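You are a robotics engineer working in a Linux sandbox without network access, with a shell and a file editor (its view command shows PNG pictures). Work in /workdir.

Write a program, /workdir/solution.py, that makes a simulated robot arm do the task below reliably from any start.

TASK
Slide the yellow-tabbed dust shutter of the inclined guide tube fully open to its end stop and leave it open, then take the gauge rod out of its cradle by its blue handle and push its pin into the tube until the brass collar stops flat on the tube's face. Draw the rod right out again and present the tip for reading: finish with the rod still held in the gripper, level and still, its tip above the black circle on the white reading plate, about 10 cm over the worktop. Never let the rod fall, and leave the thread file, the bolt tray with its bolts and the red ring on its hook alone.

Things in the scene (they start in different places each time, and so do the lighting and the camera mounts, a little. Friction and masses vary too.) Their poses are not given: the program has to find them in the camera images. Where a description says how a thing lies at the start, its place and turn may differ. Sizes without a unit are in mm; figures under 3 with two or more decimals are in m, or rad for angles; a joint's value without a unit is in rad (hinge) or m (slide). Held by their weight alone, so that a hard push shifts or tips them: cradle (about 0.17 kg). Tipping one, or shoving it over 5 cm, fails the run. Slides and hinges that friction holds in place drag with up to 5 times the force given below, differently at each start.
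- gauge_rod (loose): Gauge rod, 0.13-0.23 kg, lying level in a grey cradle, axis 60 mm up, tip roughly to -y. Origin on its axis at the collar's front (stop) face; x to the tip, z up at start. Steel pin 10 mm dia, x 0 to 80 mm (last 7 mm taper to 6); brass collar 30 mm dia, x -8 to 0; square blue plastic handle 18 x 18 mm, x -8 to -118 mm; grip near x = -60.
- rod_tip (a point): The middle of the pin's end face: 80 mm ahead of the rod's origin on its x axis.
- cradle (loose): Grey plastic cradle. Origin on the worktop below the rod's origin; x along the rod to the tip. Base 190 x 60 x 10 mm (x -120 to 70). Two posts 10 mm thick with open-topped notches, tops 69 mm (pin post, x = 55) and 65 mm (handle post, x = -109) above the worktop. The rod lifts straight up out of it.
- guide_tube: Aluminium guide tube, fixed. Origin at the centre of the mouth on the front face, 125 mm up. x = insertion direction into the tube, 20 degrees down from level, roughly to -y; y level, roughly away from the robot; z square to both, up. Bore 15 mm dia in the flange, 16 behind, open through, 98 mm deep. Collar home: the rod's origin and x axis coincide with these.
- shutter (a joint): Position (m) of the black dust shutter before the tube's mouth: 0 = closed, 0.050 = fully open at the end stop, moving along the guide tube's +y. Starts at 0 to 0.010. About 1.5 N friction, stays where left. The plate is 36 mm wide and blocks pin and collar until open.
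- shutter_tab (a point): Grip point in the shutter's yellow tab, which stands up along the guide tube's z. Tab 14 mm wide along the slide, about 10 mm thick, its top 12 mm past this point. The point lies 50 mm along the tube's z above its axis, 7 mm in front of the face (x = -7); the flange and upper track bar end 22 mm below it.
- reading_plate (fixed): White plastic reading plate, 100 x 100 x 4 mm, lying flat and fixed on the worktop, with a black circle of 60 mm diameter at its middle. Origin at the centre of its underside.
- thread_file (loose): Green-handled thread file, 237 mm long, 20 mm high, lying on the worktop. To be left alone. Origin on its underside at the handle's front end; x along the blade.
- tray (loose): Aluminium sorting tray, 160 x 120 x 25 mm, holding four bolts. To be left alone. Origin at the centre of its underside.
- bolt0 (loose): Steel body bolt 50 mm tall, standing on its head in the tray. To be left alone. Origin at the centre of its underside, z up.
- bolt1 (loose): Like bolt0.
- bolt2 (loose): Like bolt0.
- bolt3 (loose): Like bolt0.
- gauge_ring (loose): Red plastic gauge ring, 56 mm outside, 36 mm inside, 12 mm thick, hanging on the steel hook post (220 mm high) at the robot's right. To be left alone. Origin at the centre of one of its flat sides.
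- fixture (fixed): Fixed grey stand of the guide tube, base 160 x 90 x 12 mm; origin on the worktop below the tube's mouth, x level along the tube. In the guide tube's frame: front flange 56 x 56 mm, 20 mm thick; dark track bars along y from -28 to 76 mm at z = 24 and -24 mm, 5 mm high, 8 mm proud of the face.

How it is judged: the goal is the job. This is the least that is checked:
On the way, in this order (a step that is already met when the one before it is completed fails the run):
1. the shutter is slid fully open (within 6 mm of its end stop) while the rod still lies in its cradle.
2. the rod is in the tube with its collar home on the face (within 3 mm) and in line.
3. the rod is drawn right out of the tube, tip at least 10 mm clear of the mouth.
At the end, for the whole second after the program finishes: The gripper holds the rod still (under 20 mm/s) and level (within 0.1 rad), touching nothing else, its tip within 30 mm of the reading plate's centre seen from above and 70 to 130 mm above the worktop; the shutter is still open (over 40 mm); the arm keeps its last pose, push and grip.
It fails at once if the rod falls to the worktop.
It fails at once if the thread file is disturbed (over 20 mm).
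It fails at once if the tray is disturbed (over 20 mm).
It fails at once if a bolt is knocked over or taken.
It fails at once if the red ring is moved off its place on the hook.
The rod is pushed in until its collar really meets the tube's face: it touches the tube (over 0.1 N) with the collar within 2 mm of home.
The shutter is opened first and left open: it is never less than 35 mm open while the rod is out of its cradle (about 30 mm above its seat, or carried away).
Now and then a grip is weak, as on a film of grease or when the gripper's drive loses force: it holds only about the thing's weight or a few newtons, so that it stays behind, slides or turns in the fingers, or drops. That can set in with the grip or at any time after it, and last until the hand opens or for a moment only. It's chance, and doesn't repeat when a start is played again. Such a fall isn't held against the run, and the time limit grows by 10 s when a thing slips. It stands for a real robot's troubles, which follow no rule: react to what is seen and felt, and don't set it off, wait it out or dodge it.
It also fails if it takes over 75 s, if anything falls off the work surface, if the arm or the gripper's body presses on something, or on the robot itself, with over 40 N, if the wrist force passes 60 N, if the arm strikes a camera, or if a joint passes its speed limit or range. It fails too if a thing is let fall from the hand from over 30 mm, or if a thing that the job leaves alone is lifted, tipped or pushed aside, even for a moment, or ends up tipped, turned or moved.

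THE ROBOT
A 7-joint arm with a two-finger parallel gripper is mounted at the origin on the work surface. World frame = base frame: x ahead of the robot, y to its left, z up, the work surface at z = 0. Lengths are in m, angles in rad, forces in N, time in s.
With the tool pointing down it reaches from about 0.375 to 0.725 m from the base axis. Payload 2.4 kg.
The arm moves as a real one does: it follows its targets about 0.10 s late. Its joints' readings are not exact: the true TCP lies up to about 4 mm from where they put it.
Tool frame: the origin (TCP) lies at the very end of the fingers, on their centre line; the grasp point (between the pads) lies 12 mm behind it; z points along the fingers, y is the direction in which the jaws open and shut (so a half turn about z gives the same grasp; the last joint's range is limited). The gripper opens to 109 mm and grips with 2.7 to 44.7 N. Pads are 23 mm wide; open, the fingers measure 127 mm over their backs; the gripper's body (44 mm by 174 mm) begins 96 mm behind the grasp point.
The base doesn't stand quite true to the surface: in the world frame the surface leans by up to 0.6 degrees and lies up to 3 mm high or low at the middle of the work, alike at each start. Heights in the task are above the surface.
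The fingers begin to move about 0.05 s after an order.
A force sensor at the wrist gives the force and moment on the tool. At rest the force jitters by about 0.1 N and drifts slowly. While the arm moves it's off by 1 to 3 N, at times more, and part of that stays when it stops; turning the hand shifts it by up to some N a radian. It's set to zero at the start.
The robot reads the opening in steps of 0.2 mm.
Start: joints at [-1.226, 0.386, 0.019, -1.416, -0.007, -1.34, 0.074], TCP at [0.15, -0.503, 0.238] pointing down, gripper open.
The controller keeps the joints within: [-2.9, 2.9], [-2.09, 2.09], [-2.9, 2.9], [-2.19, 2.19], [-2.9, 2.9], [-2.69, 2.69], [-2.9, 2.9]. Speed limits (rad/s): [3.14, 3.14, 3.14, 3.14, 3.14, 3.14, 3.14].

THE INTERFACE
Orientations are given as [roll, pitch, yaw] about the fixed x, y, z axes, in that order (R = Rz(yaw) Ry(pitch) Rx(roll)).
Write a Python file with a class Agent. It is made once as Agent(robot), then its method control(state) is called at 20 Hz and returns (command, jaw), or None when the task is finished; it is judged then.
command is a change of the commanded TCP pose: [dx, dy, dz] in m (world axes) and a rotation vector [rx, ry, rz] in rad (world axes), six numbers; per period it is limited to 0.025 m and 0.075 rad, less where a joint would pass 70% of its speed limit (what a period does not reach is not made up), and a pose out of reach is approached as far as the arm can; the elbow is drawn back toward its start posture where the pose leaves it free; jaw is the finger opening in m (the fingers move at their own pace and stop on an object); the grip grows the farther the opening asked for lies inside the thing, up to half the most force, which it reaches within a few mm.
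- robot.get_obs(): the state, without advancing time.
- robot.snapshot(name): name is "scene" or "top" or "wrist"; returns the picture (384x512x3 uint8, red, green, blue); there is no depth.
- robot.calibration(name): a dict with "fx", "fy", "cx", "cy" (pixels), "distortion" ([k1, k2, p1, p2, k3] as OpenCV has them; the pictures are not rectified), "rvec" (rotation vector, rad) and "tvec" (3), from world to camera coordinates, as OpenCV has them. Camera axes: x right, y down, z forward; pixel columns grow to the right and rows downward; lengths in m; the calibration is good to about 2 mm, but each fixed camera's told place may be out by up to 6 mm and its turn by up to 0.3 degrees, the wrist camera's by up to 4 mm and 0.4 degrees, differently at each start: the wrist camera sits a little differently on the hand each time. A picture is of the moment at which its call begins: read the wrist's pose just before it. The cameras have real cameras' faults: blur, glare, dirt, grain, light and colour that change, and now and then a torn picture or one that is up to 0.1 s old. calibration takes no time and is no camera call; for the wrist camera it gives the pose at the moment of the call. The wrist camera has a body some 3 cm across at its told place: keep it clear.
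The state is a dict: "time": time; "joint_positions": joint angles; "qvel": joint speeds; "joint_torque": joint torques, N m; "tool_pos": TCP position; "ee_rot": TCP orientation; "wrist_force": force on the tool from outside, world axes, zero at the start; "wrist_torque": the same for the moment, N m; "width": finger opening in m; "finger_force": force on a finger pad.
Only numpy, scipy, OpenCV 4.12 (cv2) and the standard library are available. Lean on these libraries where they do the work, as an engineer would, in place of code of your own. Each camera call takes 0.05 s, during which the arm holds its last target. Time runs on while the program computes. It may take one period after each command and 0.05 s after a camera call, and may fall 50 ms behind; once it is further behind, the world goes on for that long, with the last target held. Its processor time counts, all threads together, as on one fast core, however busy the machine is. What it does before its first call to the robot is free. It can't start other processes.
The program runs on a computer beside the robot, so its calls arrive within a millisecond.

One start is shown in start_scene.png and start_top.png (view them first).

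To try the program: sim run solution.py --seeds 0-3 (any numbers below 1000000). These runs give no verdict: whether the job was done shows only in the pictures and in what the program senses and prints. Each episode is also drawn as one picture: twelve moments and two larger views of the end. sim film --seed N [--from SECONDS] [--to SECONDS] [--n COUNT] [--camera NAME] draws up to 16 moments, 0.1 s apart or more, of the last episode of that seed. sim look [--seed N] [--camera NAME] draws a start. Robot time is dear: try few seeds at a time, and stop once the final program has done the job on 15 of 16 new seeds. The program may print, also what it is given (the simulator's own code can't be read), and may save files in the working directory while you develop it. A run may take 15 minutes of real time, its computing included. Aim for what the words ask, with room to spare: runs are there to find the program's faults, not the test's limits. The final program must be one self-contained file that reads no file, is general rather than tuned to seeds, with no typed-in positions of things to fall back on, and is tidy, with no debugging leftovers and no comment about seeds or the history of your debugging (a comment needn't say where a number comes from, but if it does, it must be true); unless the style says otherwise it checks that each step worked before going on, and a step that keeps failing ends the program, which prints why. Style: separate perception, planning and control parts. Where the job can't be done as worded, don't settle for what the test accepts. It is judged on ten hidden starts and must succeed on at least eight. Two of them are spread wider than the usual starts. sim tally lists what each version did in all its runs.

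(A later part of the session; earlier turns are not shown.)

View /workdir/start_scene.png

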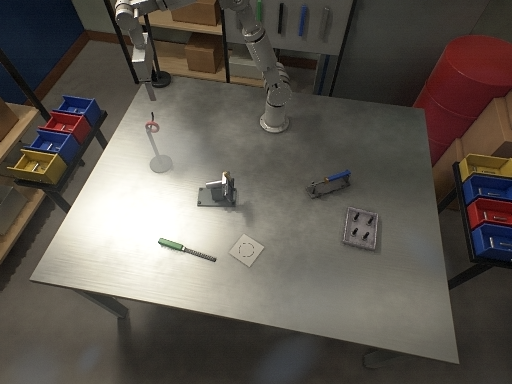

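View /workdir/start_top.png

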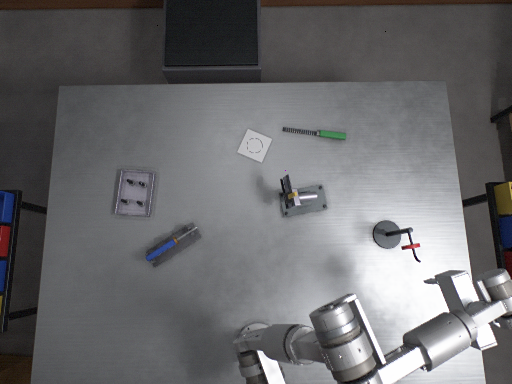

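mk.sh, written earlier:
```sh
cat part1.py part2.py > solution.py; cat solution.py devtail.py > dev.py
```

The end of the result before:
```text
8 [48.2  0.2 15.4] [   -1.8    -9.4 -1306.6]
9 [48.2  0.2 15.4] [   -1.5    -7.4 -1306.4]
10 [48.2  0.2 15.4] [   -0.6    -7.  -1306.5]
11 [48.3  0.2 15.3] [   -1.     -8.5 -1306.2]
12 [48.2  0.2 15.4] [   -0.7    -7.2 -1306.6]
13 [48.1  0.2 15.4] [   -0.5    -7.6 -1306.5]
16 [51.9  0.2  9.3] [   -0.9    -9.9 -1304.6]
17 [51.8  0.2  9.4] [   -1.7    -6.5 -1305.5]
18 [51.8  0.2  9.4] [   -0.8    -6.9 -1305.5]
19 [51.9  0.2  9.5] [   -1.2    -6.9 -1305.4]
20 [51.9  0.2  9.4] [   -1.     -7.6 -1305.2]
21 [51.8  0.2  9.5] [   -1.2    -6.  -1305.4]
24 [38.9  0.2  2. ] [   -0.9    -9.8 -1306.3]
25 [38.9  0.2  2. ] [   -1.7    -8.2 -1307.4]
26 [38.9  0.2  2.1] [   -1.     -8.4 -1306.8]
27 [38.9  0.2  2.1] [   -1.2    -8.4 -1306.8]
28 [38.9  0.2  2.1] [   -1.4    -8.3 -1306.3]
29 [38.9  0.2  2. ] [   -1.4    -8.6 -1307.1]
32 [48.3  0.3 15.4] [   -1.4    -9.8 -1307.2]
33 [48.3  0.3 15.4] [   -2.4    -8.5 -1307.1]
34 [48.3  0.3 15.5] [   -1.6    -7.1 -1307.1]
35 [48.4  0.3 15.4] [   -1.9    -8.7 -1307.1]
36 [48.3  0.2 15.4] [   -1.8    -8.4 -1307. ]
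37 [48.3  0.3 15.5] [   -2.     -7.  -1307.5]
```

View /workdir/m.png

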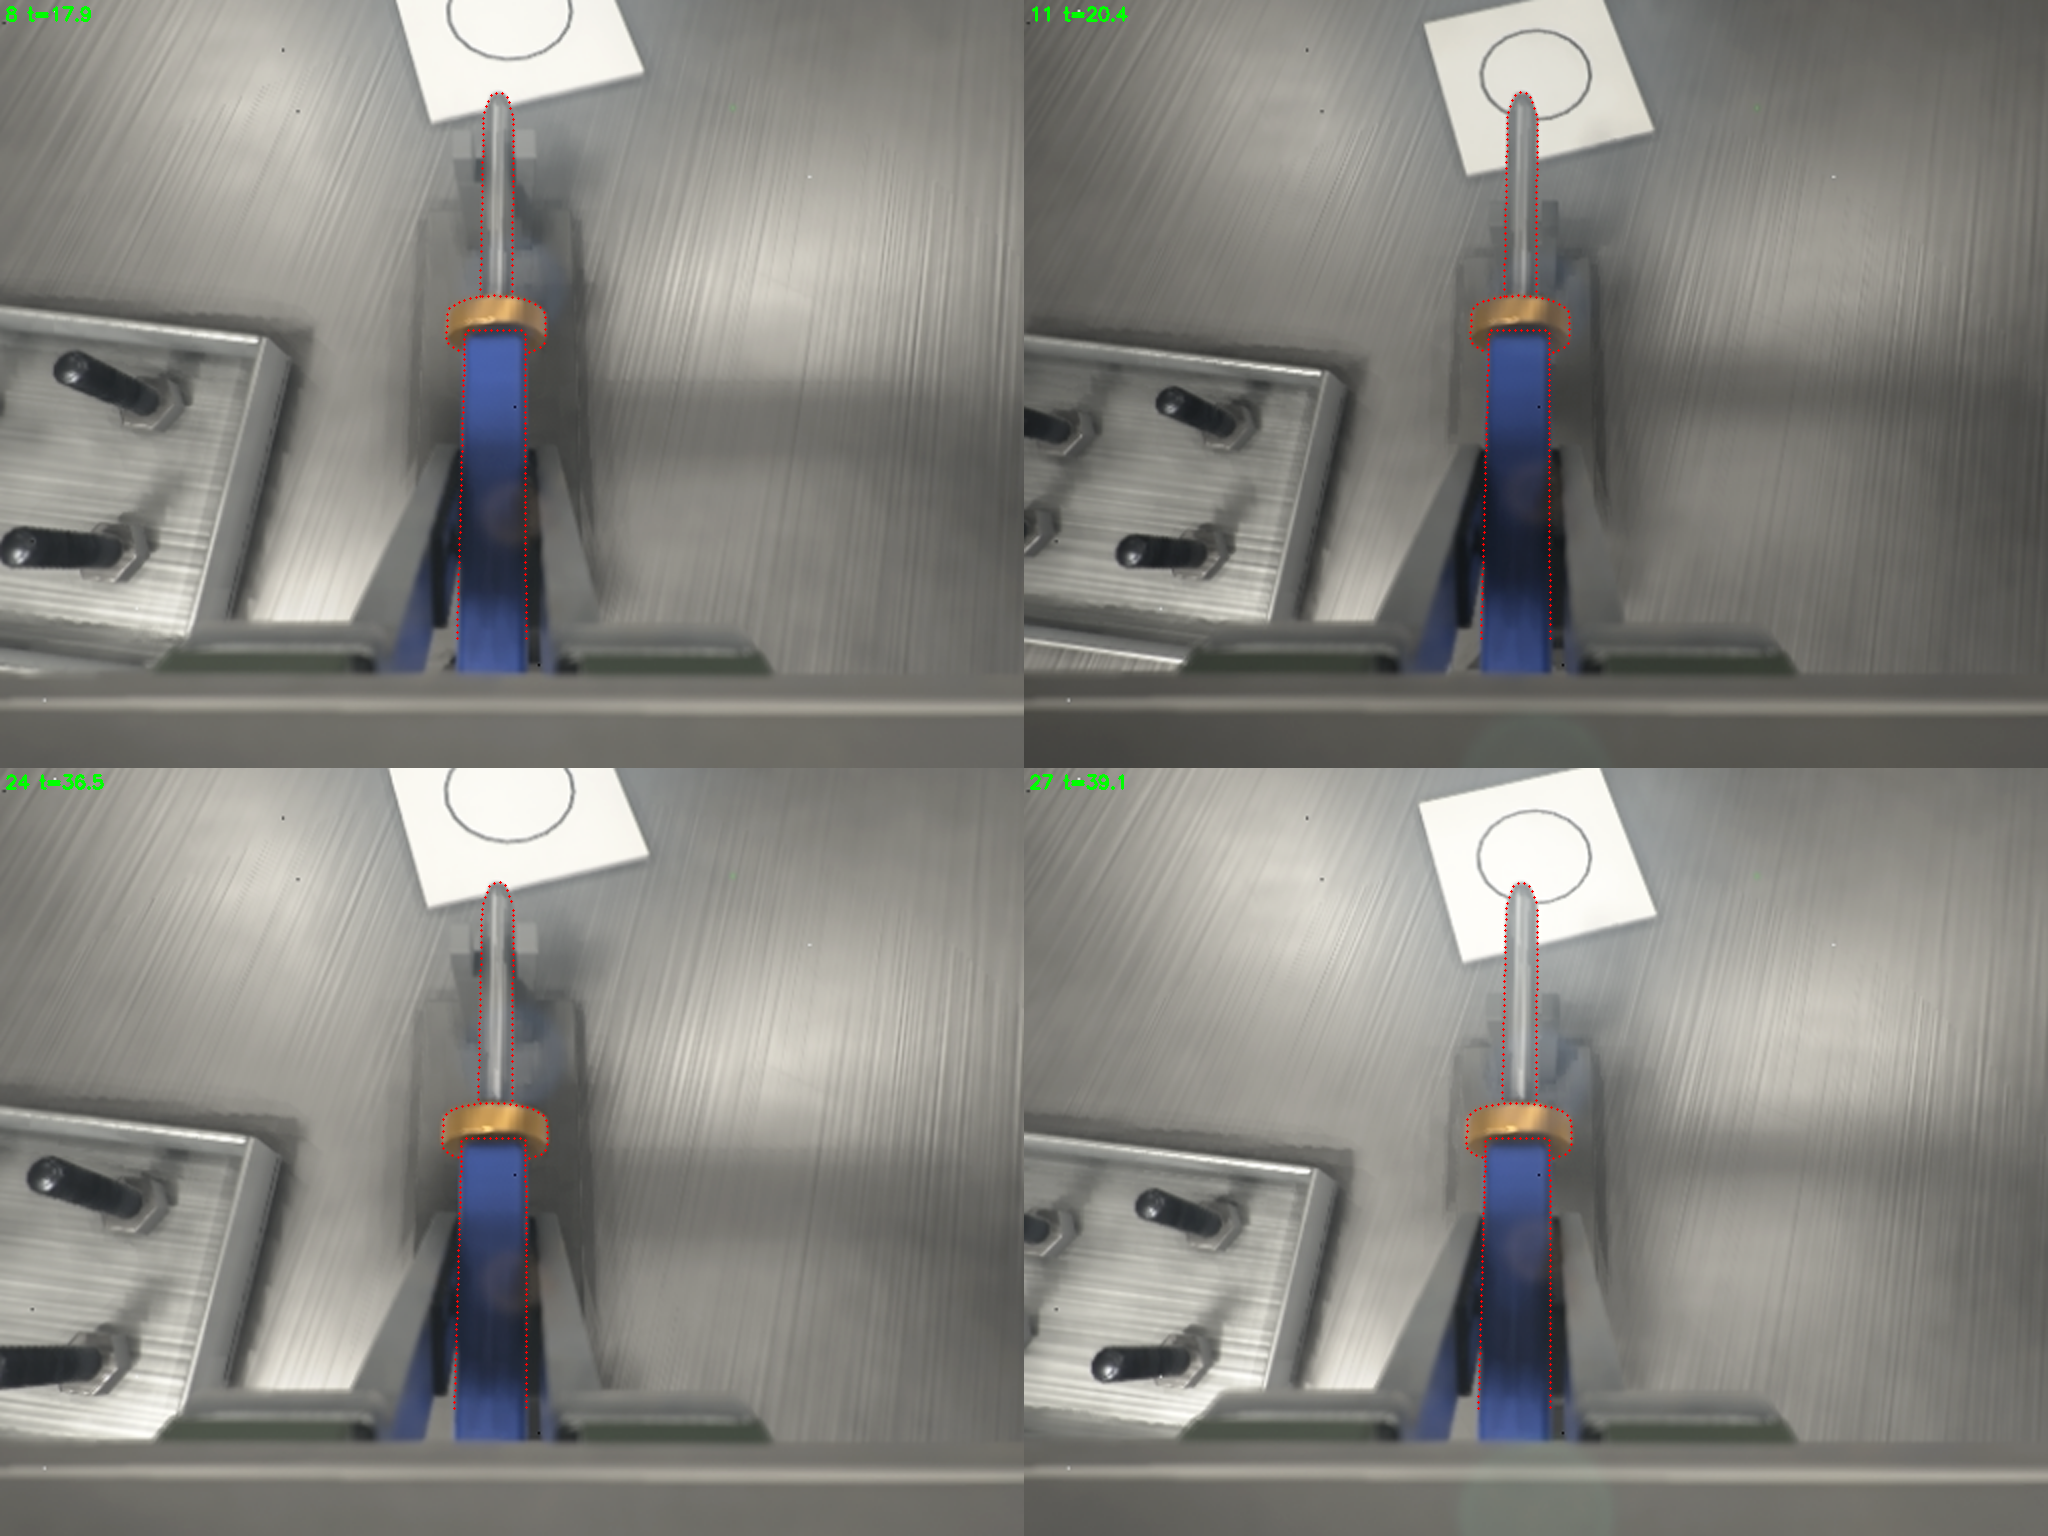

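```bash
cd /workdir; cat > t7.py <<'E'
import sys,pickle,glob,os
from solution import *
np.set_printoptions(precision=3,suppress=True,linewidth=200)
L=pickle.load(open(max(glob.glob('d/run_*'),key=os.path.getmtime),'rb'))
S=L['st']; j=np.array([s[2] for s in S]); 
for i in np.where((j[1:]==0)&(j[:-1]>0))[0]:
    def m(a,b): 
        return np.mean([np.r_[s[0]['wrist_force'],pose(s[0]['tool_pos'],*s[0]['ee_rot'])[:3,:3].T@s[0]['wrist_torque']] for s in S[a:b]],0)
    k=i+1+np.argmax(j[i+1:]>0)
    print(m(i-2,i+1),m(i+50,i+65),m(k+5,k+7))
for s in S[130:190:6]: 
    R=pose(s[0]['tool_pos'],*s[0]['ee_rot'])[:3,:3]; print(R.T@s[0]['wrist_force'],R.T@s[0]['wrist_torque'])
E
python3 t7.py
```

```text
[ 0.041 -0.149  0.279 -0.    -0.334  0.002] [-0.127  0.134 -1.515  0.002 -0.562  0.001] [ 0.064  0.006  0.197 -0.005 -0.326 -0.004]
[-0.114 -0.077  0.168 -0.004 -0.335 -0.003] [ 0.069  0.082 -1.537  0.002 -0.56   0.003] [-0.169  0.106  0.314 -0.011 -0.32   0.   ]
[-0.193  0.321  0.055 -0.002 -0.337  0.   ] [-0.07   0.297 -1.745  0.002 -0.535  0.002] [-0.224 -0.042  0.376 -0.008 -0.317  0.003]
[-0.184  0.204  0.034  0.001 -0.335  0.004] [-0.238  0.168 -1.519  0.003 -0.559  0.003] [-0.036  0.015  0.198 -0.006 -0.318  0.001]
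[ 0.513  0.042 -0.08 ] [ 0.008 -0.01  -0.01 ]
[-1.472  6.962 -3.298] [-1.258 -0.391 -0.004]
[-0.946  5.749 -2.703] [-1.198 -0.263 -0.001]
[-0.559  6.003 -2.912] [-1.196 -0.265 -0.002]
[-0.981  6.282 -2.56 ] [-1.196 -0.271  0.001]
[-0.673  5.699 -2.588] [-1.185 -0.258 -0.001]
[-0.832  5.857 -3.002] [-1.185 -0.256  0.002]
[-0.537  5.855 -2.625] [-1.181 -0.257 -0.001]
[-1.229  8.773 -4.461] [-1.77  -0.333  0.001]
[ 0.968 -0.022  0.534] [ 0.001  0.023 -0.009]
```

```bash
cd /workdir; python3 - <<'E'
s=open('part1.py').read()
a=s.index("    def fit_rod(self")
s=s[:a]+'''    def surroundings(self, view):
        return view.gripper() + self.fixture_bodies(self.fixture)

    def fit_rod(self, views, rough, loose):
        """The pose of a resting rod near a rough one, or None. A loose rod need not lie level."""
        middle = shift(x=HANDLE_MIDDLE)

        def moved(x):
            return rough @ middle @ pose(x[:3], 0, *x[3:]) @ inv(middle)

        def scene(x, v):
            return [(ROD, moved(x))], self.surroundings(v)

        spread = [0.01, 0.01, 0.01, 0.1, 0.1] if loose else [0.01, 0.01, 0.004, 0.002, 0.1]
        x, share = fit(views, scene, np.zeros(5), spread, (10, 6, 4, 3, 2))
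        return moved(x) if share > self.GOOD else None

    def find_rod(self, view, rough, loose):
        """Search a view for a resting rod whose pose is only known within some centimetres."""
        def moved(x):
            return pose([*middle[:2], x[0]], pitch=x[1], yaw=heading(rough) + x[2]) @ shift(x=-HANDLE_MIDDLE)

        def scene(x, v):
            return [(ROD, moved(x))], v.gripper()

        middle = transform(rough, [HANDLE_MIDDLE, 0, 0])
        if loose:
            guesses = itertools.product((0.01, 0.035, 0.06), (-0.4, -0.2, 0, 0.2, 0.4), np.linspace(-0.2, 0.2, 7))
        else:
            guesses = itertools.product([middle[2]], [0], np.linspace(-0.25, 0.25, 11))
        x, pixels = search(view, scene, list(guesses), 45)
        middle = view.slide_level(np.r_[middle[:2], x[0]], pixels)
        return self.fit_rod([view], moved(x), loose)

    def find_rod_in_tube(self, view):
        """The pose of a rod whose pin is well inside the tube, or None."""
        def scene(x, v):
            return [(ROD, self.tube @ pose(x[:3], 0, *x[3:]))], self.surroundings(v)

        guesses = [[depth, 0, -MM, pitch, 0] for depth in np.arange(-0.06, MM, 0.003) for pitch in (0, -0.07)]
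        x, share = fit([view], scene, search(view, scene, guesses, 6)[0], [0.004, 0.002, 0.001, 0.03, 0.03])
        return scene(x, view)[0][0][1] if share > self.GOOD and x[0] > -0.055 else None

    def fit_held(self, view, held, spread, guesses=None):
        """The rod's pose in the tool frame near held, or None.

        The parameters are its shift along its own axes and its pitch and yaw about the grasp point.
        """
        pivot = shift(*transform(inv(held), [0, 0, -PAD_DEPTH]))

        def moved(x):
            return held @ pivot @ pose(pitch=x[3], yaw=x[4]) @ shift(*x[:3]) @ inv(pivot)

        def scene(x, v):
            return [(ROD, v.tool @ moved(x))], self.surroundings(v)

        if guesses is None:
            x, share = fit([view], scene, np.zeros(5), spread)
        else:
            x, share = fit([view], scene, search(view, scene, guesses, 0)[0], spread, (12, 10, 6, 4, 3, 2))
        return moved(x) if share > self.GOOD else None

    def refine_held(self, view, held):
        return self.fit_held(view, held, [0.001, 0.001, 0.0005, 0.005, 0.008])

    def is_steady(self, view, held):
        """Whether the rod is still where it was in the hand; a slide and a turn both move the collar."""
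        seen = self.fit_held(view, held, [0.003, 0.0005, 1e-5, 1e-5, 0.005])
        return seen is not None and norm(seen[:3, 3] - held[:3, 3]) < 1.1 * MM

    def search_held(self, view, held, pitches):
        """Find the rod in the hand anew. Its pitch is only exact if the tip shows against a light ground."""
        guesses = [[slide, 0, 0, pitch, 0] for slide in np.arange(-0.03, 0.055, 0.007) for pitch in pitches]
        return self.fit_held(view, held, [0.01, 0.0005, 0.003, 0.1, 0.005], guesses)
'''
s=s.replace('''                                    flags=cv2.INTER_LINEAR | cv2.WARP_INVERSE_MAP,
                                    borderMode=cv2.BORDER_REPLICATE) for view in self.views]''','''                                    flags=cv2.INTER_LINEAR | cv2.WARP_INVERSE_MAP) for view in self.views]''')
s=s.replace('''        return self.place(cell) if peak > 0.12 else None
''','''        return self.place(cell) if peak > 0.12 else None

    def clutter(self, spots):
        """How much there seems to stand around each spot (an array of x, y) on the worktop."""
        grey = np.log(self.blur(self.maps("grey", 0.02)[0], 0.003) + 10)
        edges = self.blur((np.hypot(*np.gradient(grey)) > 0.04).astype(np.float32), 0.02)
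        return cv2.remap(edges, ((spots - self.CORNER) / self.CELL).astype(np.float32), None, cv2.INTER_LINEAR)
''')
s=s.replace('''    def first_hit(''','''    def distance(self, points):
        """A lower bound on each point's distance from the solid."""
        return (points @ self.planes[:, :3].T + self.planes[:, 3]).max(1)

    def first_hit(''')
s=s.replace('''    def overhead(self):
        return Overhead([self.look("top", 3), self.look("scene", 3)])
''','''    def overhead(self, *cameras):
        return Overhead([self.look(camera, 3) for camera in cameras])
''')
s=s.replace('''    def refit_fixture(self, views, shutter=None, rod=None):
        """Improve the fixture's pose. With a guess of the shutter's position, that is searched for."""''','''    def refit_fixture(self, view, shutter_moved=False, rod=None):
        """Improve the fixture's pose from a view in which a rod may hide some of it."""''')
s=s.replace("if shutter is not None:","if shutter_moved:").replace("search(views[-1], scene, guesses, 6)","search(view, scene, guesses, 6)").replace("x, share = fit(views, scene, x, [0.001, 0.001, 0.001, 0.004, 0.003])","x, share = fit([view], scene, x, [0.001, 0.001, 0.001, 0.004, 0.003])")
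s=s.replace('''def coordinates(T):
    """The inverse of pose(), as [x, y, z, roll, pitch, yaw]."""
    return np.r_[T[:3, 3], Rotation.from_matrix(T[:3, :3]).as_euler("xyz")]


''','')
s=s.replace('''    return np.arctan2(T[1, 0], T[0, 0])
''','''    """The direction of a pose's x axis seen from above."""
    return np.arctan2(T[1, 0], T[0, 0])
''')
s=s.replace("HANDLE_WIDTH = 0.018\n","")
open('part1.py','w').write(s)
E
sed -i 's/^import pickle,time,traceback/&\ndef coordinates(T): return np.r_[T[:3, 3], Rotation.from_matrix(T[:3, :3]).as_euler("xyz")]/' devtail.py
cat > part2.py <<'E'


# ======================================================================================
# Control
# ======================================================================================

PERIOD = 0.05
OPEN = 0.109
SHUT = 0.0
UP = np.array([0.0, 0.0, 1.0])


class Failure(Exception):
    """A step cannot be completed."""


class Slip(Exception):
    """The rod has moved in the fingers, or left them."""


class Arm:
    """Leads the TCP along smooth paths; goal is the pose it is being led to just now."""

    COLLISION_FORCE = 35.0

    def __init__(self, state):
        self.state = state
        self.goal = self.tool
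        self.jaw = OPEN

    @property
    def tool(self):
        return pose(self.state["tool_pos"], *self.state["ee_rot"])

    @property
    def force(self):
        return np.array(self.state["wrist_force"])

    @property
    def width(self):
        return self.state["width"]

    @property
    def empty(self):
        return self.width < 0.008

    def step(self, goal):
        command, self.goal = difference(self.goal, goal), goal
        yield command, self.jaw
        if norm(self.force) > self.COLLISION_FORCE:
            raise Failure("the hand has run into something")

    def wait(self, seconds):
        for _ in range(round(seconds / PERIOD)):
            yield from self.step(self.goal)

    def move(self, target, speed=0.24, stop=None):
        """A straight minimum-jerk move at a mean speed; gives False if stop() ended it."""
        start, way = self.goal, difference(self.goal, target)
        distance, angle = norm(way[:3]), norm(way[3:])
        acceleration = 0.6 if self.jaw == SHUT else 1.0
        duration = max(distance / speed, angle / 0.7, np.sqrt(5.8 * distance / acceleration), 0.15)
        for t in np.linspace(0, 1, int(duration / PERIOD) + 2)[1:]:
            yield from self.step(displaced(start, way * t ** 3 * (10 - 15 * t + 6 * t * t)))
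            if stop and stop():
                return False
        return True

    def move_guarded(self, target, speed, limit):
        """Move unless the force changes by more than limit; then stay there and give False."""
        zero = yield from self.tare()
        arrived = yield from self.move(target, speed, lambda: norm(self.force - zero) > limit)
        if not arrived:
            yield from self.move(self.tool)
        return arrived

    def settle(self):
        """Wait until the hand is still enough for a picture."""
        track = []
        while len(track) < 4 or (len(track) < 20 and norm(track[-1] - track[-3]) > 0.4 * MM):
            yield from self.step(self.goal)
            track.append(np.array(self.state["tool_pos"]))

    def reach(self, target, tolerance=0.003, speed=0.24):
        """Move, settle and make up for what the arm fell short by; gives whether it got near."""
        for _ in range(3):
            yield from self.move(target, speed)
            yield from self.settle()
            self.goal = self.tool
            error = difference(self.goal, target)
            if norm(error[:3]) < tolerance and norm(error[3:]) < 6 * tolerance:
                return True
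        return norm(error[:3]) < 0.004 and norm(error[3:]) < 0.03

    def set_jaw(self, opening):
        """Order an opening and wait until the fingers have stopped."""
        self.jaw = opening
        widths = []
        while len(widths) < 4 or (len(widths) < 40 and abs(widths[-1] - widths[-3]) > 0.3 * MM):
            yield from self.step(self.goal)
            widths.append(self.width)

    def tare(self):
        forces = []
        for _ in range(3):
            yield from self.step(self.goal)
            forces.append(self.force)
        return np.mean(forces, axis=0)

    def push(self, direction, distance, speed, zero, limit, give=0.0):
        """Advance until the force against the motion passes limit; gives whether it did.

        With give (m per N and period), the hand yields to forces across the motion.
        """
        steps = max(int(np.ceil(distance / (speed * PERIOD))), 1)
        for _ in range(steps):
            force = self.force - zero
            if -force @ direction > limit or norm(force) > 25:
                return True
            across = force - (force @ direction) * direction
            excess = max(norm(across) - 2.5, 0) / (norm(across) + 1e-9)
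            aside = np.clip(give * excess * across, -0.5 * MM, 0.5 * MM)
            yield from self.step(shift(*(direction * distance / steps + aside)) @ self.goal)
        return False

    def press_along(self, path, zero, limit):
        """Follow poses period by period, staying above them as needed to press down with at most limit."""
        relief = 0.0
        for target in path:
            relief = max(relief + np.clip(0.3 * MM * ((self.force - zero)[2] - limit), -MM, 3 * MM), 0)
            yield from self.step(shift(z=relief) @ target)


# ======================================================================================
# Planning
# ======================================================================================

GRIP_X = -0.050
GRIP_LEAN = np.radians(30)  # the fingers lean toward the tip, so that the wrist camera sees it
GRIP_SINK = 0.004  # of the grasp point below the rod's axis, for the pads to cover the handle
CARRY_HEIGHT = 0.18
SAFE_HEIGHT = 0.24  # clears the fixture
READING_HEIGHT = 0.103
STAND_OFF = 0.022  # from the tip to the mouth, before and after gauging
TRIES = 4

# The room that the fixture takes up (in the tube's frame), and points on the hand's hull.
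FIXTURE_ROOM = [box((-12, 20), (-28, 76), (-28, 62)), box((0, 150), (-45, 45), (-130, 20))]
HAND_HULL = MM * np.array([
    *itertools.product((-13, 13), (-30, 30), (0, -50)),
    *itertools.product((-22, 22), np.linspace(-87, 87, 7), (-108, -150)),
    *itertools.product((-45, 20, 85), (-25, 25), (-160, -200))])


def hand(point, yaw=0.0, lean=0.0):
    """The TCP pose with the grasp point at point, the fingers leaning from straight down toward yaw."""
    return pose(point, pitch=-lean, yaw=yaw) @ pose(roll=np.pi) @ shift(z=PAD_DEPTH)


def grasp_point(tool):
    return transform(tool, [0, 0, -PAD_DEPTH])


def raised(T, height):
    return shift(z=height) @ T


def at_least(T, height):
    return raised(T, max(height - T[2, 3], 0))


def wrap(angle):
    return (angle + np.pi) % (2 * np.pi) - np.pi


def clearance(tool, tube):
    """About how far the hand is from the fixture."""
    points = transform(inv(tube) @ tool, HAND_HULL)
    return min(part.distance(points).min() for part in FIXTURE_ROOM)


def grasp_for(rod, lean, surface):
    """The TCP pose for gripping the handle, with the finger ends kept off the worktop."""
    tool = rod @ hand([GRIP_X, 0, -GRIP_SINK], lean=lean)
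    return at_least(tool, surface + 0.003 + 0.013 * abs(tool[2, 0]))


def droop(held):
    """How far the rod's tip is turned down in the hand, compared with the usual grip."""
    return np.arctan2(held[2, 0], held[0, 0]) + GRIP_LEAN


class Job:
    """The order of the work, with a check after each step and ways back from a slip."""

    def __init__(self, arm, eyes):
        self.arm, self.eyes = arm, eyes
        self.overview = None  # the fixed cameras' pictures from the start
        self.plate = None  # x, y of the reading circle
        self.resting = None  # the rod's pose while it is not held, if known
        self.loose = False  # whether it has left its cradle
        self.held = None  # the rod's pose in the tool frame while it is held
        self.gauged = False

    @property
    def surface(self):
        """The worktop's height as the arm reads it."""
        return self.eyes.tube[2, 3] - TUBE_HEIGHT

    def run(self):
        tab = yield from self.survey()
        yield from self.locate_fixture(tab)
        yield from self.open_shutter()
        for attempt in range(2 * TRIES):
            try:
                if attempt:
                    yield from self.recover()
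                if self.held is None:
                    yield from self.fetch()
                if not self.gauged or droop(self.held) > 0.3:
                    yield from self.gauge()
                yield from self.present()
                return
            except Slip:
                print("The rod has slipped; recovering.")
        raise Failure("the rod keeps slipping")

    # ---- Moving about ----

    def go(self, target, what, **options):
        if not (yield from self.arm.reach(target, **options)):
            raise Failure(f"the arm cannot reach {what}")

    def fly_to(self, target):
        """Rise, and go to above a target, turning the hand the way that its last joint allows."""
        arm = self.arm
        yield from arm.move(at_least(arm.goal, SAFE_HEIGHT))
        over = at_least(target, SAFE_HEIGHT)
        outward = np.arctan2(over[1, 3], over[0, 3])
        if abs(wrap(heading(over) - outward) - wrap(heading(arm.goal) - outward)) > 2.5:
            yield from arm.move(hand(grasp_point(over) + 0.02 * UP, outward, GRIP_LEAN / 2))
        yield from arm.move(over)

    # ---- The shutter ----

    def survey(self):
        for _ in range(TRIES):
            self.overview = self.eyes.overhead("top", "scene")
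            self.resting, self.plate = self.overview.rod(CRADLE_HEIGHT), self.overview.circle()
            tab = None if self.resting is None else self.overview.tab(self.resting)
            if tab is not None and self.plate is not None:
                self.eyes.calibrate_mount(self.eyes.look())
                return tab
            yield from self.arm.wait(0.2)
        raise Failure("the fixed cameras do not show the rod, the shutter's tab and the reading plate")

    def locate_fixture(self, tab):
        arm, eyes = self.arm, self.eyes
        over_hook = 0.29
        yield from arm.move(at_least(arm.goal, over_hook))
        yield from arm.move(pose([*tab[:2], over_hook], yaw=ROUGH_HEADING) @ hand([-0.05, 0, 0], lean=0.3))
        for turn in (0, 0.3, -0.3, 0):
            yield from arm.reach(pose(tab, yaw=ROUGH_HEADING + turn) @ hand([-0.075, 0, 0.05], lean=0.45), 0.01)
            view = eyes.look(frames=3)
            if eyes.calibrate_mount(view) and eyes.find_fixture(view, tab):
                return
        raise Failure("the wrist camera does not make out the fixture")

    def astride_tab(self):
        return self.eyes.tube @ hand([-0.009, self.eyes.shutter, 0.054], lean=TUBE_SLOPE)

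    def slide_shutter(self):
        """Close the fingers around the tab and push it along until the end stop is felt."""
        arm, eyes = self.arm, self.eyes
        play = 0.001
        yield from arm.set_jaw(TAB_WIDTH + 2 * play)
        zero = yield from arm.tare()
        along = eyes.tube[:3, 1]
        if not (yield from arm.push(along, max(SHUTTER_TRAVEL - eyes.shutter - 0.002, 0), 0.035, zero, 16, 1e-4)):
            drag = np.clip(-(arm.force - zero) @ along, 0, 10)
            yield from arm.push(along, 0.015, 0.012, zero, drag + 4, 1e-4)
        yield from arm.move(shift(*(-0.004 * along)) @ arm.goal)
        yield from arm.set_jaw(0.035)

    def inspect_shutter(self):
        for aside in (0, 0.02, -0.02):
            yield from self.arm.reach(self.eyes.tube @ hand([-0.10, aside, 0.04], lean=0.75), 0.01)
            if self.eyes.refit_fixture(self.eyes.look(frames=3), shutter_moved=True):
                return
        raise Failure("the wrist camera does not make out the shutter")

    def open_shutter(self):
        arm, eyes = self.arm, self.eyes
        for _ in range(TRIES):
            arm.jaw = 0.045
            yield from self.go(raised(self.astride_tab(), 0.04), "the shutter's tab")
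            eyes.refit_fixture(eyes.look())
            if (yield from arm.move_guarded(self.astride_tab(), 0.06, 8)):
                yield from self.slide_shutter()
            yield from arm.move(raised(arm.goal, 0.04))
            yield from self.inspect_shutter()
            if eyes.shutter > SHUTTER_TRAVEL - 0.002:
                return
            yield from arm.move(at_least(arm.goal, SAFE_HEIGHT))
        raise Failure("the shutter does not open fully")

    # ---- Taking the rod ----

    def find_fallen_rod(self):
        arm = self.arm
        arm.jaw = OPEN
        for _ in range(TRIES):
            yield from arm.reach(raised(at_least(arm.goal, SAFE_HEIGHT), 0.03), 0.01)
            self.resting = self.eyes.overhead("top", "scene", "wrist").rod(self.surface + LYING_HEIGHT)
            if self.resting is not None:
                return
        raise Failure("no camera shows the fallen rod")

    def leans_for(self, rod):
        """The leans of the hand to try for a grip, those with room beside the fixture first."""
        def room(lean):
            return min(clearance(raised(grasp_for(rod, lean, self.surface), height), self.eyes.tube)
                       for height in (0, 0.04, 0.08))

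        return sorted([GRIP_LEAN, GRIP_LEAN / 2, 0.0], key=lambda lean: -min(room(lean), 0.012))

    def approach_rod(self, height):
        """Measure the resting rod from two heights and hover over its handle; gives the grasp, or None."""
        arm, eyes = self.arm, self.eyes
        arm.jaw = 0.06 if not self.loose else 0.045
        lookout = raised(grasp_for(self.resting, self.leans_for(self.resting)[0] / 2, self.surface), height)
        while clearance(lookout, eyes.tube) < 0.015:
            lookout = raised(lookout, 0.02)
        if self.loose and norm(difference(arm.goal, lookout)) > 0.4:
            yield from self.fly_to(lookout)
        yield from arm.reach(lookout, 0.01)
        far = eyes.look()
        rod = eyes.find_rod(far, self.resting, self.loose)
        if rod is None:
            return None
        for lean in self.leans_for(rod):
            if (yield from arm.reach(raised(grasp_for(rod, lean, self.surface), 0.04))):
                rod = eyes.fit_rod([far, eyes.look()], rod, self.loose)
                if rod is None:
                    return None
                self.resting = rod
                return grasp_for(rod, lean, self.surface)
        raise Failure("the arm cannot reach the rod")

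    def grip(self, rod):
        """Close the fingers on a rod that lies between them; gives whether they hold it."""
        arm = self.arm
        expected = inv(arm.tool) @ rod
        yield from arm.set_jaw(SHUT)
        self.held = None
        if 0.015 < arm.width < 0.021:
            expected[1, 3] = 0  # the fingers centre the handle and square it
            expected = pose(yaw=-heading(expected)) @ expected
            self.held = self.eyes.refine_held(self.eyes.look(frames=3), expected)
        return self.held is not None

    def release(self):
        self.held = None
        yield from self.arm.set_jaw(0.04)

    def is_steady(self):
        """Whether the rod still sits in the hand as it did; a second look rules out a bad picture."""
        yield from self.arm.settle()
        return not self.arm.empty and any(
            self.eyes.is_steady(self.eyes.look(frames=frames), self.held) for frames in (1, 3))

    def check_hold(self):
        if not (yield from self.is_steady()):
            raise Slip

    def trial_lift(self):
        """Lift the rod a little; if it does not follow, go back down. Gives whether it followed."""
        start = self.arm.goal
        yield from self.arm.move(raised(start, 0.010))
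        if (yield from self.is_steady()):
            return True
        yield from self.arm.move_guarded(start, 0.02, 6)
        return False

    def fetch(self):
        arm = self.arm
        for height in (0.10, 0.12, 0.09, 0.11, 0.10):
            if self.resting is None:
                yield from self.find_fallen_rod()
            grasp = yield from self.approach_rod(height)
            if grasp is None:
                self.resting = None if self.loose else self.resting
                continue
            arm.jaw = 0.04
            if (yield from arm.move_guarded(grasp, 0.06, 6)):
                yield from arm.reach(grasp, 0.0015)
            if (yield from self.grip(self.resting)) and (yield from self.trial_lift()):
                yield from arm.move(at_least(arm.goal, CARRY_HEIGHT))
                fell, self.loose, self.resting = self.loose, True, None
                if fell:
                    yield from self.fly_to(self.sighting_pose(self.held))
                    yield from self.remeasure_grip()
                return
            print("The grip did not hold; taking the rod again.")
            yield from self.release()
            yield from arm.move(raised(arm.goal, 0.04))
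        raise Failure("the rod cannot be picked up")

    # ---- Gauging ----

    def depth(self, rod):
        """Where the collar's face is along the tube; zero is home."""
        return (inv(self.eyes.tube) @ rod)[0, 3]

    def carry_to(self, rod, what, **options):
        yield from self.go(rod @ inv(self.held), what, **options)

    def insert(self, offset):
        """Aim the pin at the mouth and push it in until the collar stops; gives whether it is home."""
        arm, eyes = self.arm, self.eyes
        yield from self.carry_to(eyes.tube @ shift(x=-PIN_LENGTH - STAND_OFF), "the tube", speed=0.2)
        yield from self.check_hold()
        view = eyes.look(frames=3)
        eyes.refit_fixture(view, rod=view.tool @ self.held)
        if eyes.shutter < SHUTTER_TRAVEL - 0.008:
            raise Failure("the shutter is no longer open")
        yield from self.carry_to(eyes.tube @ shift(-PIN_LENGTH - 0.008, 0, offset), "the tube", tolerance=0.001)
        along = eyes.tube[:3, 0]
        zero = yield from arm.tare()
        for until, speed, limit in ((0.012 - PIN_LENGTH, 0.02, 5), (-0.005, 0.045, 8), (0.008, 0.01, 5)):
            way = until - self.depth(arm.goal @ self.held)
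            stopped = yield from arm.push(along, way, speed, zero, limit, 1e-4)
            if stopped:
                break
        yield from arm.wait(0.3)
        pressing = -(arm.force - zero) @ along > 2
        if (yield from self.is_steady()):
            return pressing and abs(self.depth(arm.tool @ self.held)) < 0.0025
        return False

    def regrip_in_tube(self):
        """Let the tube hold the rod while the fingers take it anew; gives False if it is not in there."""
        arm, eyes = self.arm, self.eyes
        rod = eyes.find_rod_in_tube(eyes.look(frames=3))
        if rod is None:
            return False
        print("Taking a new grip with the rod in the tube.")
        for _ in range(TRIES):
            yield from self.release()
            yield from self.go(grasp_for(rod, GRIP_LEAN, self.surface), "the rod in the tube", speed=0.08)
            seen = eyes.find_rod_in_tube(eyes.look(frames=3))
            if seen is None:
                self.held = None
                raise Slip
            rod = seen
            yield from arm.reach(grasp_for(rod, GRIP_LEAN, self.surface), 0.0015)
            if (yield from self.grip(rod)):
                return True
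        raise Failure("the rod cannot be gripped in the tube")

    def withdraw(self):
        """Draw the rod out, seeing on the way that it follows; gives whether it had to be gripped anew."""
        arm = self.arm
        back = -self.eyes.tube[:3, 0]
        regripped = False
        if droop(self.held) > 0.2 or not (yield from self.is_steady()):
            regripped = yield from self.regrip_in_tube()
        for _ in range(TRIES):
            for until in (-0.025, -PIN_LENGTH - STAND_OFF):
                way = self.depth(arm.goal @ self.held) - until
                if way > 0:
                    yield from arm.move(shift(*(back * way)) @ arm.goal, 0.06)
                    if not (yield from self.is_steady()):
                        break
            else:
                return regripped
            regripped = yield from self.regrip_in_tube()
            if not regripped:
                way = self.depth(arm.goal @ self.held) + PIN_LENGTH + 2 * STAND_OFF
                yield from arm.move(shift(*(back * way)) @ arm.goal, 0.06)
                raise Slip
        raise Failure("the rod does not come out of the tube")

    def gauge(self):
        for offset in (0, 0, 0.003, -0.003):
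            self.gauged |= yield from self.insert(offset)
            regripped = yield from self.withdraw()
            if regripped or not self.gauged:
                yield from self.remeasure_grip()
            if self.gauged:
                return
            print("The collar did not come home; trying again.")
        raise Failure("the collar does not come home")

    # ---- Presenting ----

    def reading_pose(self):
        rod = pose([*self.plate, self.surface + READING_HEIGHT], yaw=heading(self.eyes.tube))
        return rod @ shift(x=-PIN_LENGTH) @ inv(self.held)

    def cross_to(self, target):
        """Carry the rod to a place by the plate, going over the fixture unless both ends are before it."""
        if max(self.depth(T @ self.held) for T in (self.arm.goal, target)) > -PIN_LENGTH - 0.012:
            yield from self.fly_to(target)
        yield from self.go(target, "the reading plate", tolerance=0.005, speed=0.15)

    def present(self):
        arm = self.arm
        yield from self.cross_to(raised(self.reading_pose(), 0.05))
        yield from self.check_hold()
        centre = self.eyes.overhead("wrist").circle(self.plate)
        if centre is not None:
            self.plate = centre
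        if not (yield from arm.move_guarded(self.reading_pose(), 0.06, 6)):
            raise Slip
        yield from self.go(self.reading_pose(), "the reading plate")
        yield from self.check_hold()

    # ---- After a slip ----

    def sighting_pose(self, held):
        """The TCP pose in which the wrist camera sees the rod's tip against the white plate."""
        yaw = heading(self.eyes.tube)
        tool = pose(pitch=max(TUBE_SLOPE, droop(held)), yaw=yaw) @ shift(x=-PIN_LENGTH) @ inv(held)
        sight = -transform(tool, self.eyes.camera_in_tool())
        tip = np.r_[self.plate, self.surface] + sight * 0.11 / sight[2]
        return shift(*tip) @ tool

    def remeasure_grip(self):
        yield from self.cross_to(self.sighting_pose(self.held))
        seen = self.eyes.search_held(self.eyes.look(frames=3), self.held, np.linspace(-0.2, 0.2, 7))
        if seen is None:
            raise Slip
        self.held = seen
        yield from self.arm.wait(0.3)
        yield from self.check_hold()

    def free_heading(self):
        """A heading for the rod, with its tip on the plate, that leaves handle and hand over bare worktop."""
        headings = ROUGH_HEADING + np.radians(np.arange(-30, 76, 7.5))
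        behind = np.arange(0.10, 0.24, 0.02)[:, None]
        spots = np.stack([self.plate[0] - behind * np.cos(headings), self.plate[1] - behind * np.sin(headings)], -1)
        cost = self.overview.clutter(spots).max(0) + 0.03 * np.abs(headings - ROUGH_HEADING)
        return headings[cost.argmin()]

    def swing_level(self):
        """Stand a hanging rod's tip on the plate and lower the hand in an arc, so that it swings back."""
        arm = self.arm
        yaw = self.free_heading()
        floor = pose([*self.plate, self.surface + PLATE_TOP], yaw=yaw)
        length = PIN_LENGTH - GRIP_X
        start, lean = -0.035, 0.75
        yield from arm.move(at_least(arm.goal, 0.2))
        yield from self.go(floor @ hand([start, 0, 0.2], lean=lean), "the reading plate", tolerance=0.01, speed=0.12)
        zero = yield from arm.tare()
        yield from arm.push(-UP, 0.2 - 0.9 * length, 0.04, zero, 2.5)
        height = grasp_point(inv(floor) @ arm.goal)[2]
        turns = np.linspace(0, 1, 70)
        slopes = np.pi / 2 + turns * (0.4 - np.pi / 2)
        path = [floor @ hand([start - (length - 0.04) * np.cos(slope), 0, (height + t * (length - height)) * np.sin(slope)],
                             lean=lean + t * t * (GRIP_LEAN - 0.4 - lean)) for t, slope in zip(turns, slopes)]
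        yield from arm.press_along(path, zero, 9)
        yield from arm.settle()

    def lay_down(self):
        """Lower a rod whose tip rests on the plate until it lies there, and let go to get a fresh grip."""
        arm = self.arm
        point, yaw = grasp_point(arm.goal), heading(arm.goal)
        low = hand([*point[:2], self.surface + 0.021], yaw, GRIP_LEAN - 0.1)
        yield from arm.move_guarded(low, 0.03, 12)
        self.resting = pose(grasp_point(arm.goal), yaw=yaw) @ shift(x=-GRIP_X)
        yield from self.release()
        yield from arm.move(raised(arm.goal, 0.04))

    def recover(self):
        """Get back to a known grip, or to an open hand from which the rod is fetched again."""
        arm, eyes = self.arm, self.eyes
        if self.held is not None and not arm.empty:
            yield from arm.move(at_least(arm.goal, CARRY_HEIGHT))
            yield from arm.settle()
        if self.held is None or arm.empty:
            self.held = self.resting = None
            return
        usual = inv(hand([GRIP_X, 0, -GRIP_SINK], lean=GRIP_LEAN))
        seen = eyes.search_held(eyes.look(frames=3), usual, np.radians(np.arange(-32, 97, 8)))
        if seen is None or droop(seen) > 0.6:
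            yield from self.swing_level()
            seen = eyes.search_held(eyes.look(frames=3), usual, np.linspace(-0.3, 0.3, 9))
            if arm.empty:
                raise Slip
            self.held = seen
            if seen is None or not (yield from self.trial_lift()):
                yield from self.lay_down()
                return
            yield from arm.move(at_least(arm.goal, CARRY_HEIGHT))
        self.held = seen
        yield from self.remeasure_grip()


class Agent:
    def __init__(self, robot):
        cv2.setNumThreads(1)
        self.arm = Arm(robot.get_obs())
        self.job = Job(self.arm, Perception(robot))
        self.steps = self.job.run()

    def control(self, state):
        self.arm.state = state
        try:
            return next(self.steps, None)
        except Failure as failure:
            print(f"Stopped: {failure}.")
            return None
E
python3 - <<'E'
s=open('part1.py').read()
s=s.replace('''    def overhead(self, *''','''    def camera_in_tool(self):
        view = self.pad_views[0]
        return inv(view.from_world @ view.tool)[:3, 3]

    def overhead(self, *''')
open('part1.py','w').write(s)
s=open('devtail.py').read()
s=s.replace("('carry_to','run','check_hold','see_rod')","('carry_to','run','check_hold','go','is_steady')")
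s=s.replace("    print(f'    {NOW[0]:.2f} {nm} v","    if not(nm=='fit_held' and spread[2]<1e-4 and abs(x[0])<.0005 and sh>.7): print(f'    {NOW[0]:.2f} {nm} v")
open('devtail.py','w').write(s)
E
sh mk.sh; sim run dev.py --seeds 0-2
```

```text
seed 0: stopped at 75.00 s: out of time (75.0 s, 0.56 s of it while the program computed)
  peaks (forces smoothed over 0.04 s; joint_speed as a share of its limit): {'wrist_N': 11.47, 'joint_speed': 0.55}
  printed:
    0.00 > survey
        0.00 calibrate_mount v2 0.95 [ 3.  -0.4  2.7]
    0.00 > locate_fixture
        4.40 calibrate_mount v3 0.96 [ 3.  -0.4  2.7]
        4.40 find_fixture v3 0.95 [  462.6   -88.    121.5 -1805.5     8.3]
    4.40 > open_shutter
        6.15 refit_fixture v4 0.92 [  462.2   -87.5   121.7 -1807.3     7.6]
    7.05 > slide_shutter
        8.90 push 0.0404 hit=False f=5.1 |f|=5.3
        9.50 push 0.0150 hit=True f=10.1 |f|=10.5
    10.65 > inspect_shutter
        12.35 refit_fixture v5 0.90 [  462.7   -88.2   121.6 -1806.4    50.2]
    12.35 > fetch
    12.35 > approach_rod
        14.50 fit_rod v6 0.89 [ -0.9  -0.7  -3.   -0.  -14.1]
        16.00 fit_rod v7 0.93 [ 0.2 -0.2 -0.9 -0.  -0.5]
    17.25 > grip
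        17.60 fit_held v8 0.79 [-0.1 -0.1  0.   0.4  4.6]
    17.60 > trial_lift
    19.55 > gauge
    19.55 > insert
        21.95 refit_fixture v11 0.87 [  463.4   -87.8   121.7 -1807.9    50.4]
        24.45 push 0.0205 hit=False f=-0.3 |f|=0.4
        25.90 push 0.0630 hit=False f=0.0 |f|=0.2
        26.80 push 0.0130 hit=True f=5.5 |f|=6.6
        27.30 fit_held v12 0.87 [-1.4 -0.1 -0.  -0.   1.6]
        27.30 fit_held v13 0.87 [-1.4 -0.1 -0.  -0.   1.7]
    27.30 > withdraw
    27.30 > regrip_in_tube
        27.30 find_rod_in_tube v14 0.95 [ -0.5   0.4  -0.8 -80.4   6.2]
    Taking a new grip with the rod in the tube.
    27.30 > release
        28.85 find_rod_in_tube v15 0.88 [ -2.3  -1.   -2.  -51.4   0.2]
    29.60 > grip
        29.95 fit_held v16 0.83 [ 0.6 -0.3 -0.1 -0.3  1.8]
    32.40 > remeasure_grip
    32.40 > cross_to
        34.20 fit_held v19 0.88 [  0.5   0.   -0.5 -16.2   0. ]
    The collar did not come home; trying again.
    34.98 > insert
        37.08 refit_fixture v22 0.90 [  463.5   -88.    121.4 -1807.5    50.5]
        39.12 push 0.0195 hit=False f=0.1 |f|=0.4
        40.52 push 0.0630 hit=False f=0.0 |f|=0.5
        41.42 push 0.0130 hit=True f=5.2 |f|=5.6
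        41.92 fit_held v23 0.90 [-1.3 -0.  -0.  -0.   2.6]
        41.92 fit_held v24 0.88 [-1.2 -0.  -0.  -0.   2.5]
    41.92 > withdraw
    41.92 > regrip_in_tube
        41.92 find_rod_in_tube v25 0.97 [ -1.4  -0.1  -1.  -77.4   7.6]
    Taking a new grip with the rod in the tube.
    41.92 > release
        43.52 find_rod_in_tube v26 0.85 [ -2.6  -1.2  -1.9 -46.5   4.1]
    44.23 > grip
        44.58 fit_held v27 0.84 [-0.1 -0.4 -0.2 -0.4  2.7]
    47.12 > remeasure_grip
    47.12 > cross_to
        48.92 fit_held v30 0.84 [  0.3   0.1   0.  -16.4  -0.6]
    The collar did not come home; trying again.
    49.69 > insert
        51.79 refit_fixture v33 0.86 [  463.6   -88.    121.3 -1808.5    50.4]
        53.79 push 0.0195 hit=False f=0.0 |f|=0.3
        55.19 push 0.0630 hit=False f=0.2 |f|=0.3
        56.09 push 0.0130 hit=True f=5.3 |f|=5.6
        56.59 fit_held v34 0.88 [-1.2 -0.1 -0.  -0.  -0.3]
        56.59 fit_held v35 0.87 [-1.2 -0.1 -0.  -0.  -0.4]
    56.59 > withdraw
    56.59 > regrip_in_tube
        56.59 find_rod_in_tube v36 0.97 [ -0.9  -0.2  -0.6 -69.3   1.9]
    Taking a new grip with the rod in the tube.
    56.59 > release
        58.19 find_rod_in_tube v37 0.88 [ -2.2  -1.3  -1.4 -93.8  -0.9]
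    59.04 > grip
        59.39 fit_held v38 0.88 [ 0.3 -0.5 -0.1 -0.3  3.9]
    62.19 > remeasure_grip
    62.19 > cross_to
        63.99 fit_held v41 0.86 [-0.7  0.   1.2 23.7  0.2]
    The collar did not come home; trying again.
    64.76 > insert
        66.91 refit_fixture v44 0.88 [  463.4   -88.1   121.5 -1808.2    50.4]
        68.86 push 0.0195 hit=False f=0.7 |f|=1.1
        70.31 push 0.0630 hit=False f=1.1 |f|=4.9
        71.11 push 0.0130 hit=True f=5.4 |f|=6.7
        71.61 fit_held v45 0.86 [-1.1  0.1 -0.  -0.   4. ]
        71.61 fit_held v46 0.85 [-1.1  0.1 -0.  -0.   3.6]
    71.61 > withdraw
    71.61 > regrip_in_tube
        71.61 find_rod_in_tube v47 0.94 [ -2.1   0.1  -1.1 -91.8  10.4]
    Taking a new grip with the rod in the tube.
    71.61 > release
        73.06 find_rod_in_tube v48 0.86 [ -2.1  -1.3  -2.2 -69.5  -4.3]
    74.51 > grip
seed 1: stopped at 75.00 s: out of time (75.0 s, 0.48 s of it while the program computed)
  peaks (forces smoothed over 0.04 s; joint_speed as a share of its limit): {'wrist_N': 10.92, 'joint_speed': 0.68}
  printed:
    0.00 > survey
        0.00 calibrate_mount v2 0.87 [2.5 3.7 1.5]
    0.00 > locate_fixture
        4.50 calibrate_mount v3 0.97 [2.4 3.7 1.6]
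        4.50 find_fixture v3 0.96 [  455.    -51.9   122.6 -1343.6     3.1]
    4.50 > open_shutter
        6.30 refit_fixture v4 0.90 [  454.5   -52.1   122.6 -1343.5     2.7]
    7.20 > slide_shutter
        9.15 push 0.0453 hit=False f=5.5 |f|=6.0
        10.10 push 0.0150 hit=True f=9.8 |f|=10.8
    11.25 > inspect_shutter
        12.75 refit_fixture v5 0.84 [  455.3   -52.3   122.4 -1343.9    50.6]
    12.75 > fetch
    12.75 > approach_rod
        14.80 fit_rod v6 0.95 [-0.4  0.3 -5.7 -0.1 -1. ]
        16.00 fit_rod v7 0.93 [ 0.2 -0.  -0.4 -0.2 -0.9]
    17.65 > grip
        18.00 fit_held v8 0.88 [ 0.8 -0.1  0.  -0.6 -0.9]
    18.00 > trial_lift
    19.95 > gauge
    19.95 > insert
        22.00 refit_fixture v11 0.83 [  455.9   -51.5   122.3 -1341.3    50.4]
        24.10 push 0.0195 hit=False f=-0.2 |f|=0.4
        25.55 push 0.0630 hit=False f=-0.7 |f|=0.9
        26.55 push 0.0130 hit=True f=5.5 |f|=5.6
        27.05 fit_held v12 0.87 [-1.5 -0.2 -0.  -0.   4.5]
        27.05 fit_held v13 0.87 [-1.5 -0.2 -0.  -0.   4.4]
    27.05 > withdraw
    27.05 > regrip_in_tube
        27.05 find_rod_in_tube v14 0.97 [  0.5   1.1  -1.1 -85.8   1.6]
    Taking a new grip with the rod in the tube.
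    27.05 > release
        28.60 find_rod_in_tube v15 0.88 [  -1.5   -0.8   -1.9 -108.7    4.4]
    29.45 > grip
        29.80 fit_held v16 0.86 [-0.6 -0.5 -0.3  0.2  8.8]
    32.20 > remeasure_grip
    32.20 > cross_to
        33.80 fit_held v19 0.73 [ 0.7  0.2 -1.3 24.  -0.8]
    The collar did not come home; trying again.
    34.58 > insert
        37.08 refit_fixture v22 0.81 [  456.    -51.5   122.2 -1341.1    50.3]
        39.48 push 0.0199 hit=False f=0.4 |f|=0.6
        40.92 push 0.0630 hit=False f=0.6 |f|=0.7
        41.92 push 0.0130 hit=True f=7.1 |f|=7.8
        42.42 fit_held v23 0.91 [-1.7 -0.1 -0.  -0.   3.3]
        42.42 fit_held v24 0.89 [-1.7 -0.2 -0.  -0.   3.5]
    42.42 > withdraw
    42.42 > regrip_in_tube
        42.42 find_rod_in_tube v25 0.98 [  0.3   0.   -1.3 -93.5  -2.1]
    Taking a new grip with the rod in the tube.
    42.42 > release
        43.88 find_rod_in_tube v26 0.88 [  -1.6   -0.8   -2.  -110.     3. ]
    44.77 > grip
        45.12 fit_held v27 0.85 [ 0.2 -0.5 -0.2  0.   8.2]
    47.52 > remeasure_grip
    47.52 > cross_to
        49.12 fit_held v30 0.74 [ 0.6  0.2 -0.8 23.4 -1.2]
    The collar did not come home; trying again.
    49.92 > insert
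        52.42 refit_fixture v33 0.80 [  456.    -51.6   122.1 -1339.7    50.4]
        54.48 push 0.0197 hit=False f=0.2 |f|=1.1
        55.88 push 0.0630 hit=False f=0.6 |f|=2.8
        56.62 push 0.0130 hit=True f=5.3 |f|=5.6
        57.12 fit_held v34 0.88 [-1.5 -0.1 -0.  -0.   2.8]
        57.12 fit_held v35 0.90 [-1.6 -0.1 -0.   0.   2.7]
    57.12 > withdraw
    57.12 > regrip_in_tube
        57.12 find_rod_in_tube v36 0.99 [  0.8  -0.3  -0.9 -74.3  -7.6]
    Taking a new grip with the rod in the tube.
    57.12 > release
        58.62 find_rod_in_tube v37 0.82 [  -1.6   -1.    -2.  -110.9   12.7]
    59.12 > grip
        59.48 fit_held v38 0.83 [-0.1 -0.8 -0.2  0.2  5. ]
    61.88 > remeasure_grip
    61.88 > cross_to
        63.48 fit_held v41 0.75 [ 0.5  0.2 -1.  25.7  0.9]
    The collar did not come home; trying again.
    64.23 > insert
        66.73 refit_fixture v44 0.82 [  456.1   -51.6   122.  -1339.7    50.3]
        69.13 push 0.0202 hit=False f=0.1 |f|=0.4
        70.53 push 0.0630 hit=False f=0.2 |f|=0.2
        71.33 push 0.0130 hit=True f=6.2 |f|=7.2
        71.83 fit_held v45 0.91 [-1.5  0.1 -0.  -0.   5.2]
        71.83 fit_held v46 0.90 [-1.5  0.1 -0.  -0.   5.4]
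    71.83 > withdraw
    71.83 > regrip_in_tube
        71.83 find_rod_in_tube v47 0.91 [ -2.1   0.7  -1.4 -12.5  14.4]
    Taking a new grip with the rod in the tube.
    71.83 > release
        73.18 find_rod_in_tube v48 0.89 [  -2.3   -0.9   -2.  -121.3   -8.4]
    74.68 > grip
seed 2: stopped at 46.06 s: the program stopped with an error, or used up its computing time (46.06 s, 0.31 s of it while the program computed)
  peaks (forces smoothed over 0.04 s; joint_speed as a share of its limit): {'wrist_N': 11.98, 'joint_speed': 0.54}
  printed:
    Traceback (most recent call last):
      File "/workdir/dev.py", line 1183, in control
        if j.held is not None: print('END tip',transform(j.rod,[PIN_LENGTH,0,0]),'rpy',coordinates(j.rod)[3:],'plate',j.plate)
                                                         ^^^^^
    AttributeError: 'Job' object has no attribute 'rod'
    0.00 > survey
        0.00 calibrate_mount v2 0.93 [3.4 0.4 0.5]
    0.00 > locate_fixture
        4.15 calibrate_mount v3 0.89 [3.5 0.4 0.4]
        4.15 find_fixture v3 0.97 [  470.4  -207.7   121.9 -1780.4     6.4]
    4.15 > open_shutter
        5.85 refit_fixture v4 0.97 [  470.8  -206.9   121.9 -1782.3     5.8]
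    6.75 > slide_shutter
        8.65 push 0.0422 hit=False f=5.5 |f|=5.9
        9.60 push 0.0150 hit=True f=9.9 |f|=10.8
    10.75 > inspect_shutter
        12.15 refit_fixture v5 0.89 [  470.8  -207.6   122.  -1778.9    50.6]
    12.15 > fetch
    12.15 > approach_rod
        14.70 fit_rod v6 0.98 [  0.    0.9  -5.8  -0.1 -13.1]
        15.90 fit_rod v7 0.92 [ 0.2  0.1 -0.1 -0.1 -2. ]
    17.60 > grip
        17.95 fit_held v8 0.84 [ 0.7 -0.1 -0.  -1.3 -2.1]
    17.95 > trial_lift
    19.95 > gauge
    19.95 > insert
        22.65 refit_fixture v11 0.87 [  471.2  -207.4   122.  -1776.     50.6]
        25.20 push 0.0204 hit=False f=0.0 |f|=0.4
        26.60 push 0.0630 hit=False f=0.2 |f|=0.4
        27.60 push 0.0130 hit=True f=5.4 |f|=5.7
        28.10 fit_held v12 0.97 [ 1.  -0.1 -0.   0.   0.6]
    28.10 > withdraw
    28.10 > regrip_in_tube
        28.10 find_rod_in_tube v13 0.98 [  0.    0.6  -1.2 -86.7   0.8]
    Taking a new grip with the rod in the tube.
    28.10 > release
        29.45 find_rod_in_tube v14 0.93 [  -1.7   -0.1   -2.2 -103.5    0.2]
    30.30 > grip
        30.65 fit_held v15 0.88 [ 0.4 -0.3 -0.3  0.3 -0.2]
        31.50 fit_held v16 0.67 [-0.2 -0.  -0.   0.  -1.6]
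    33.05 > regrip_in_tube
        33.05 find_rod_in_tube v17 0.90 [ -1.2  -0.1  -2.9 -81.5  -3.5]
    Taking a new grip with the rod in the tube.
    33.05 > release
        35.25 find_rod_in_tube v18 0.92 [  -1.5   -0.3   -2.1 -112.9   -5.2]
    36.20 > grip
        36.55 fit_held v19 0.84 [ 0.1 -0.  -0.2  0.3 -1.9]
        37.40 fit_held v20 0.68 [ 0.7 -0.2 -0.   0.  -1.3]
        38.95 fit_held v21 0.61 [-0.3 -0.3 -0.   0.  -0.2]
    38.95 > remeasure_grip
    38.95 > cross_to
        40.75 fit_held v22 0.75 [28.1 -0.1 -3.5 37.6 -0.6]
    41.51 > present
    41.51 > cross_to
        43.91 fit_held v24 0.87 [-0.7 -0.1 -0.  -0.   1. ]
        46.01 fit_held v26 0.87 [-0.7 -0.1 -0.  -0.   0.6]
seed 0 drawn, picture: /workdir/pics/film_9_0.png
seed 1 drawn, picture: /workdir/pics/film_9_1.png
seed 2 drawn, picture: /workdir/pics/film_9_2.png
3 run
```

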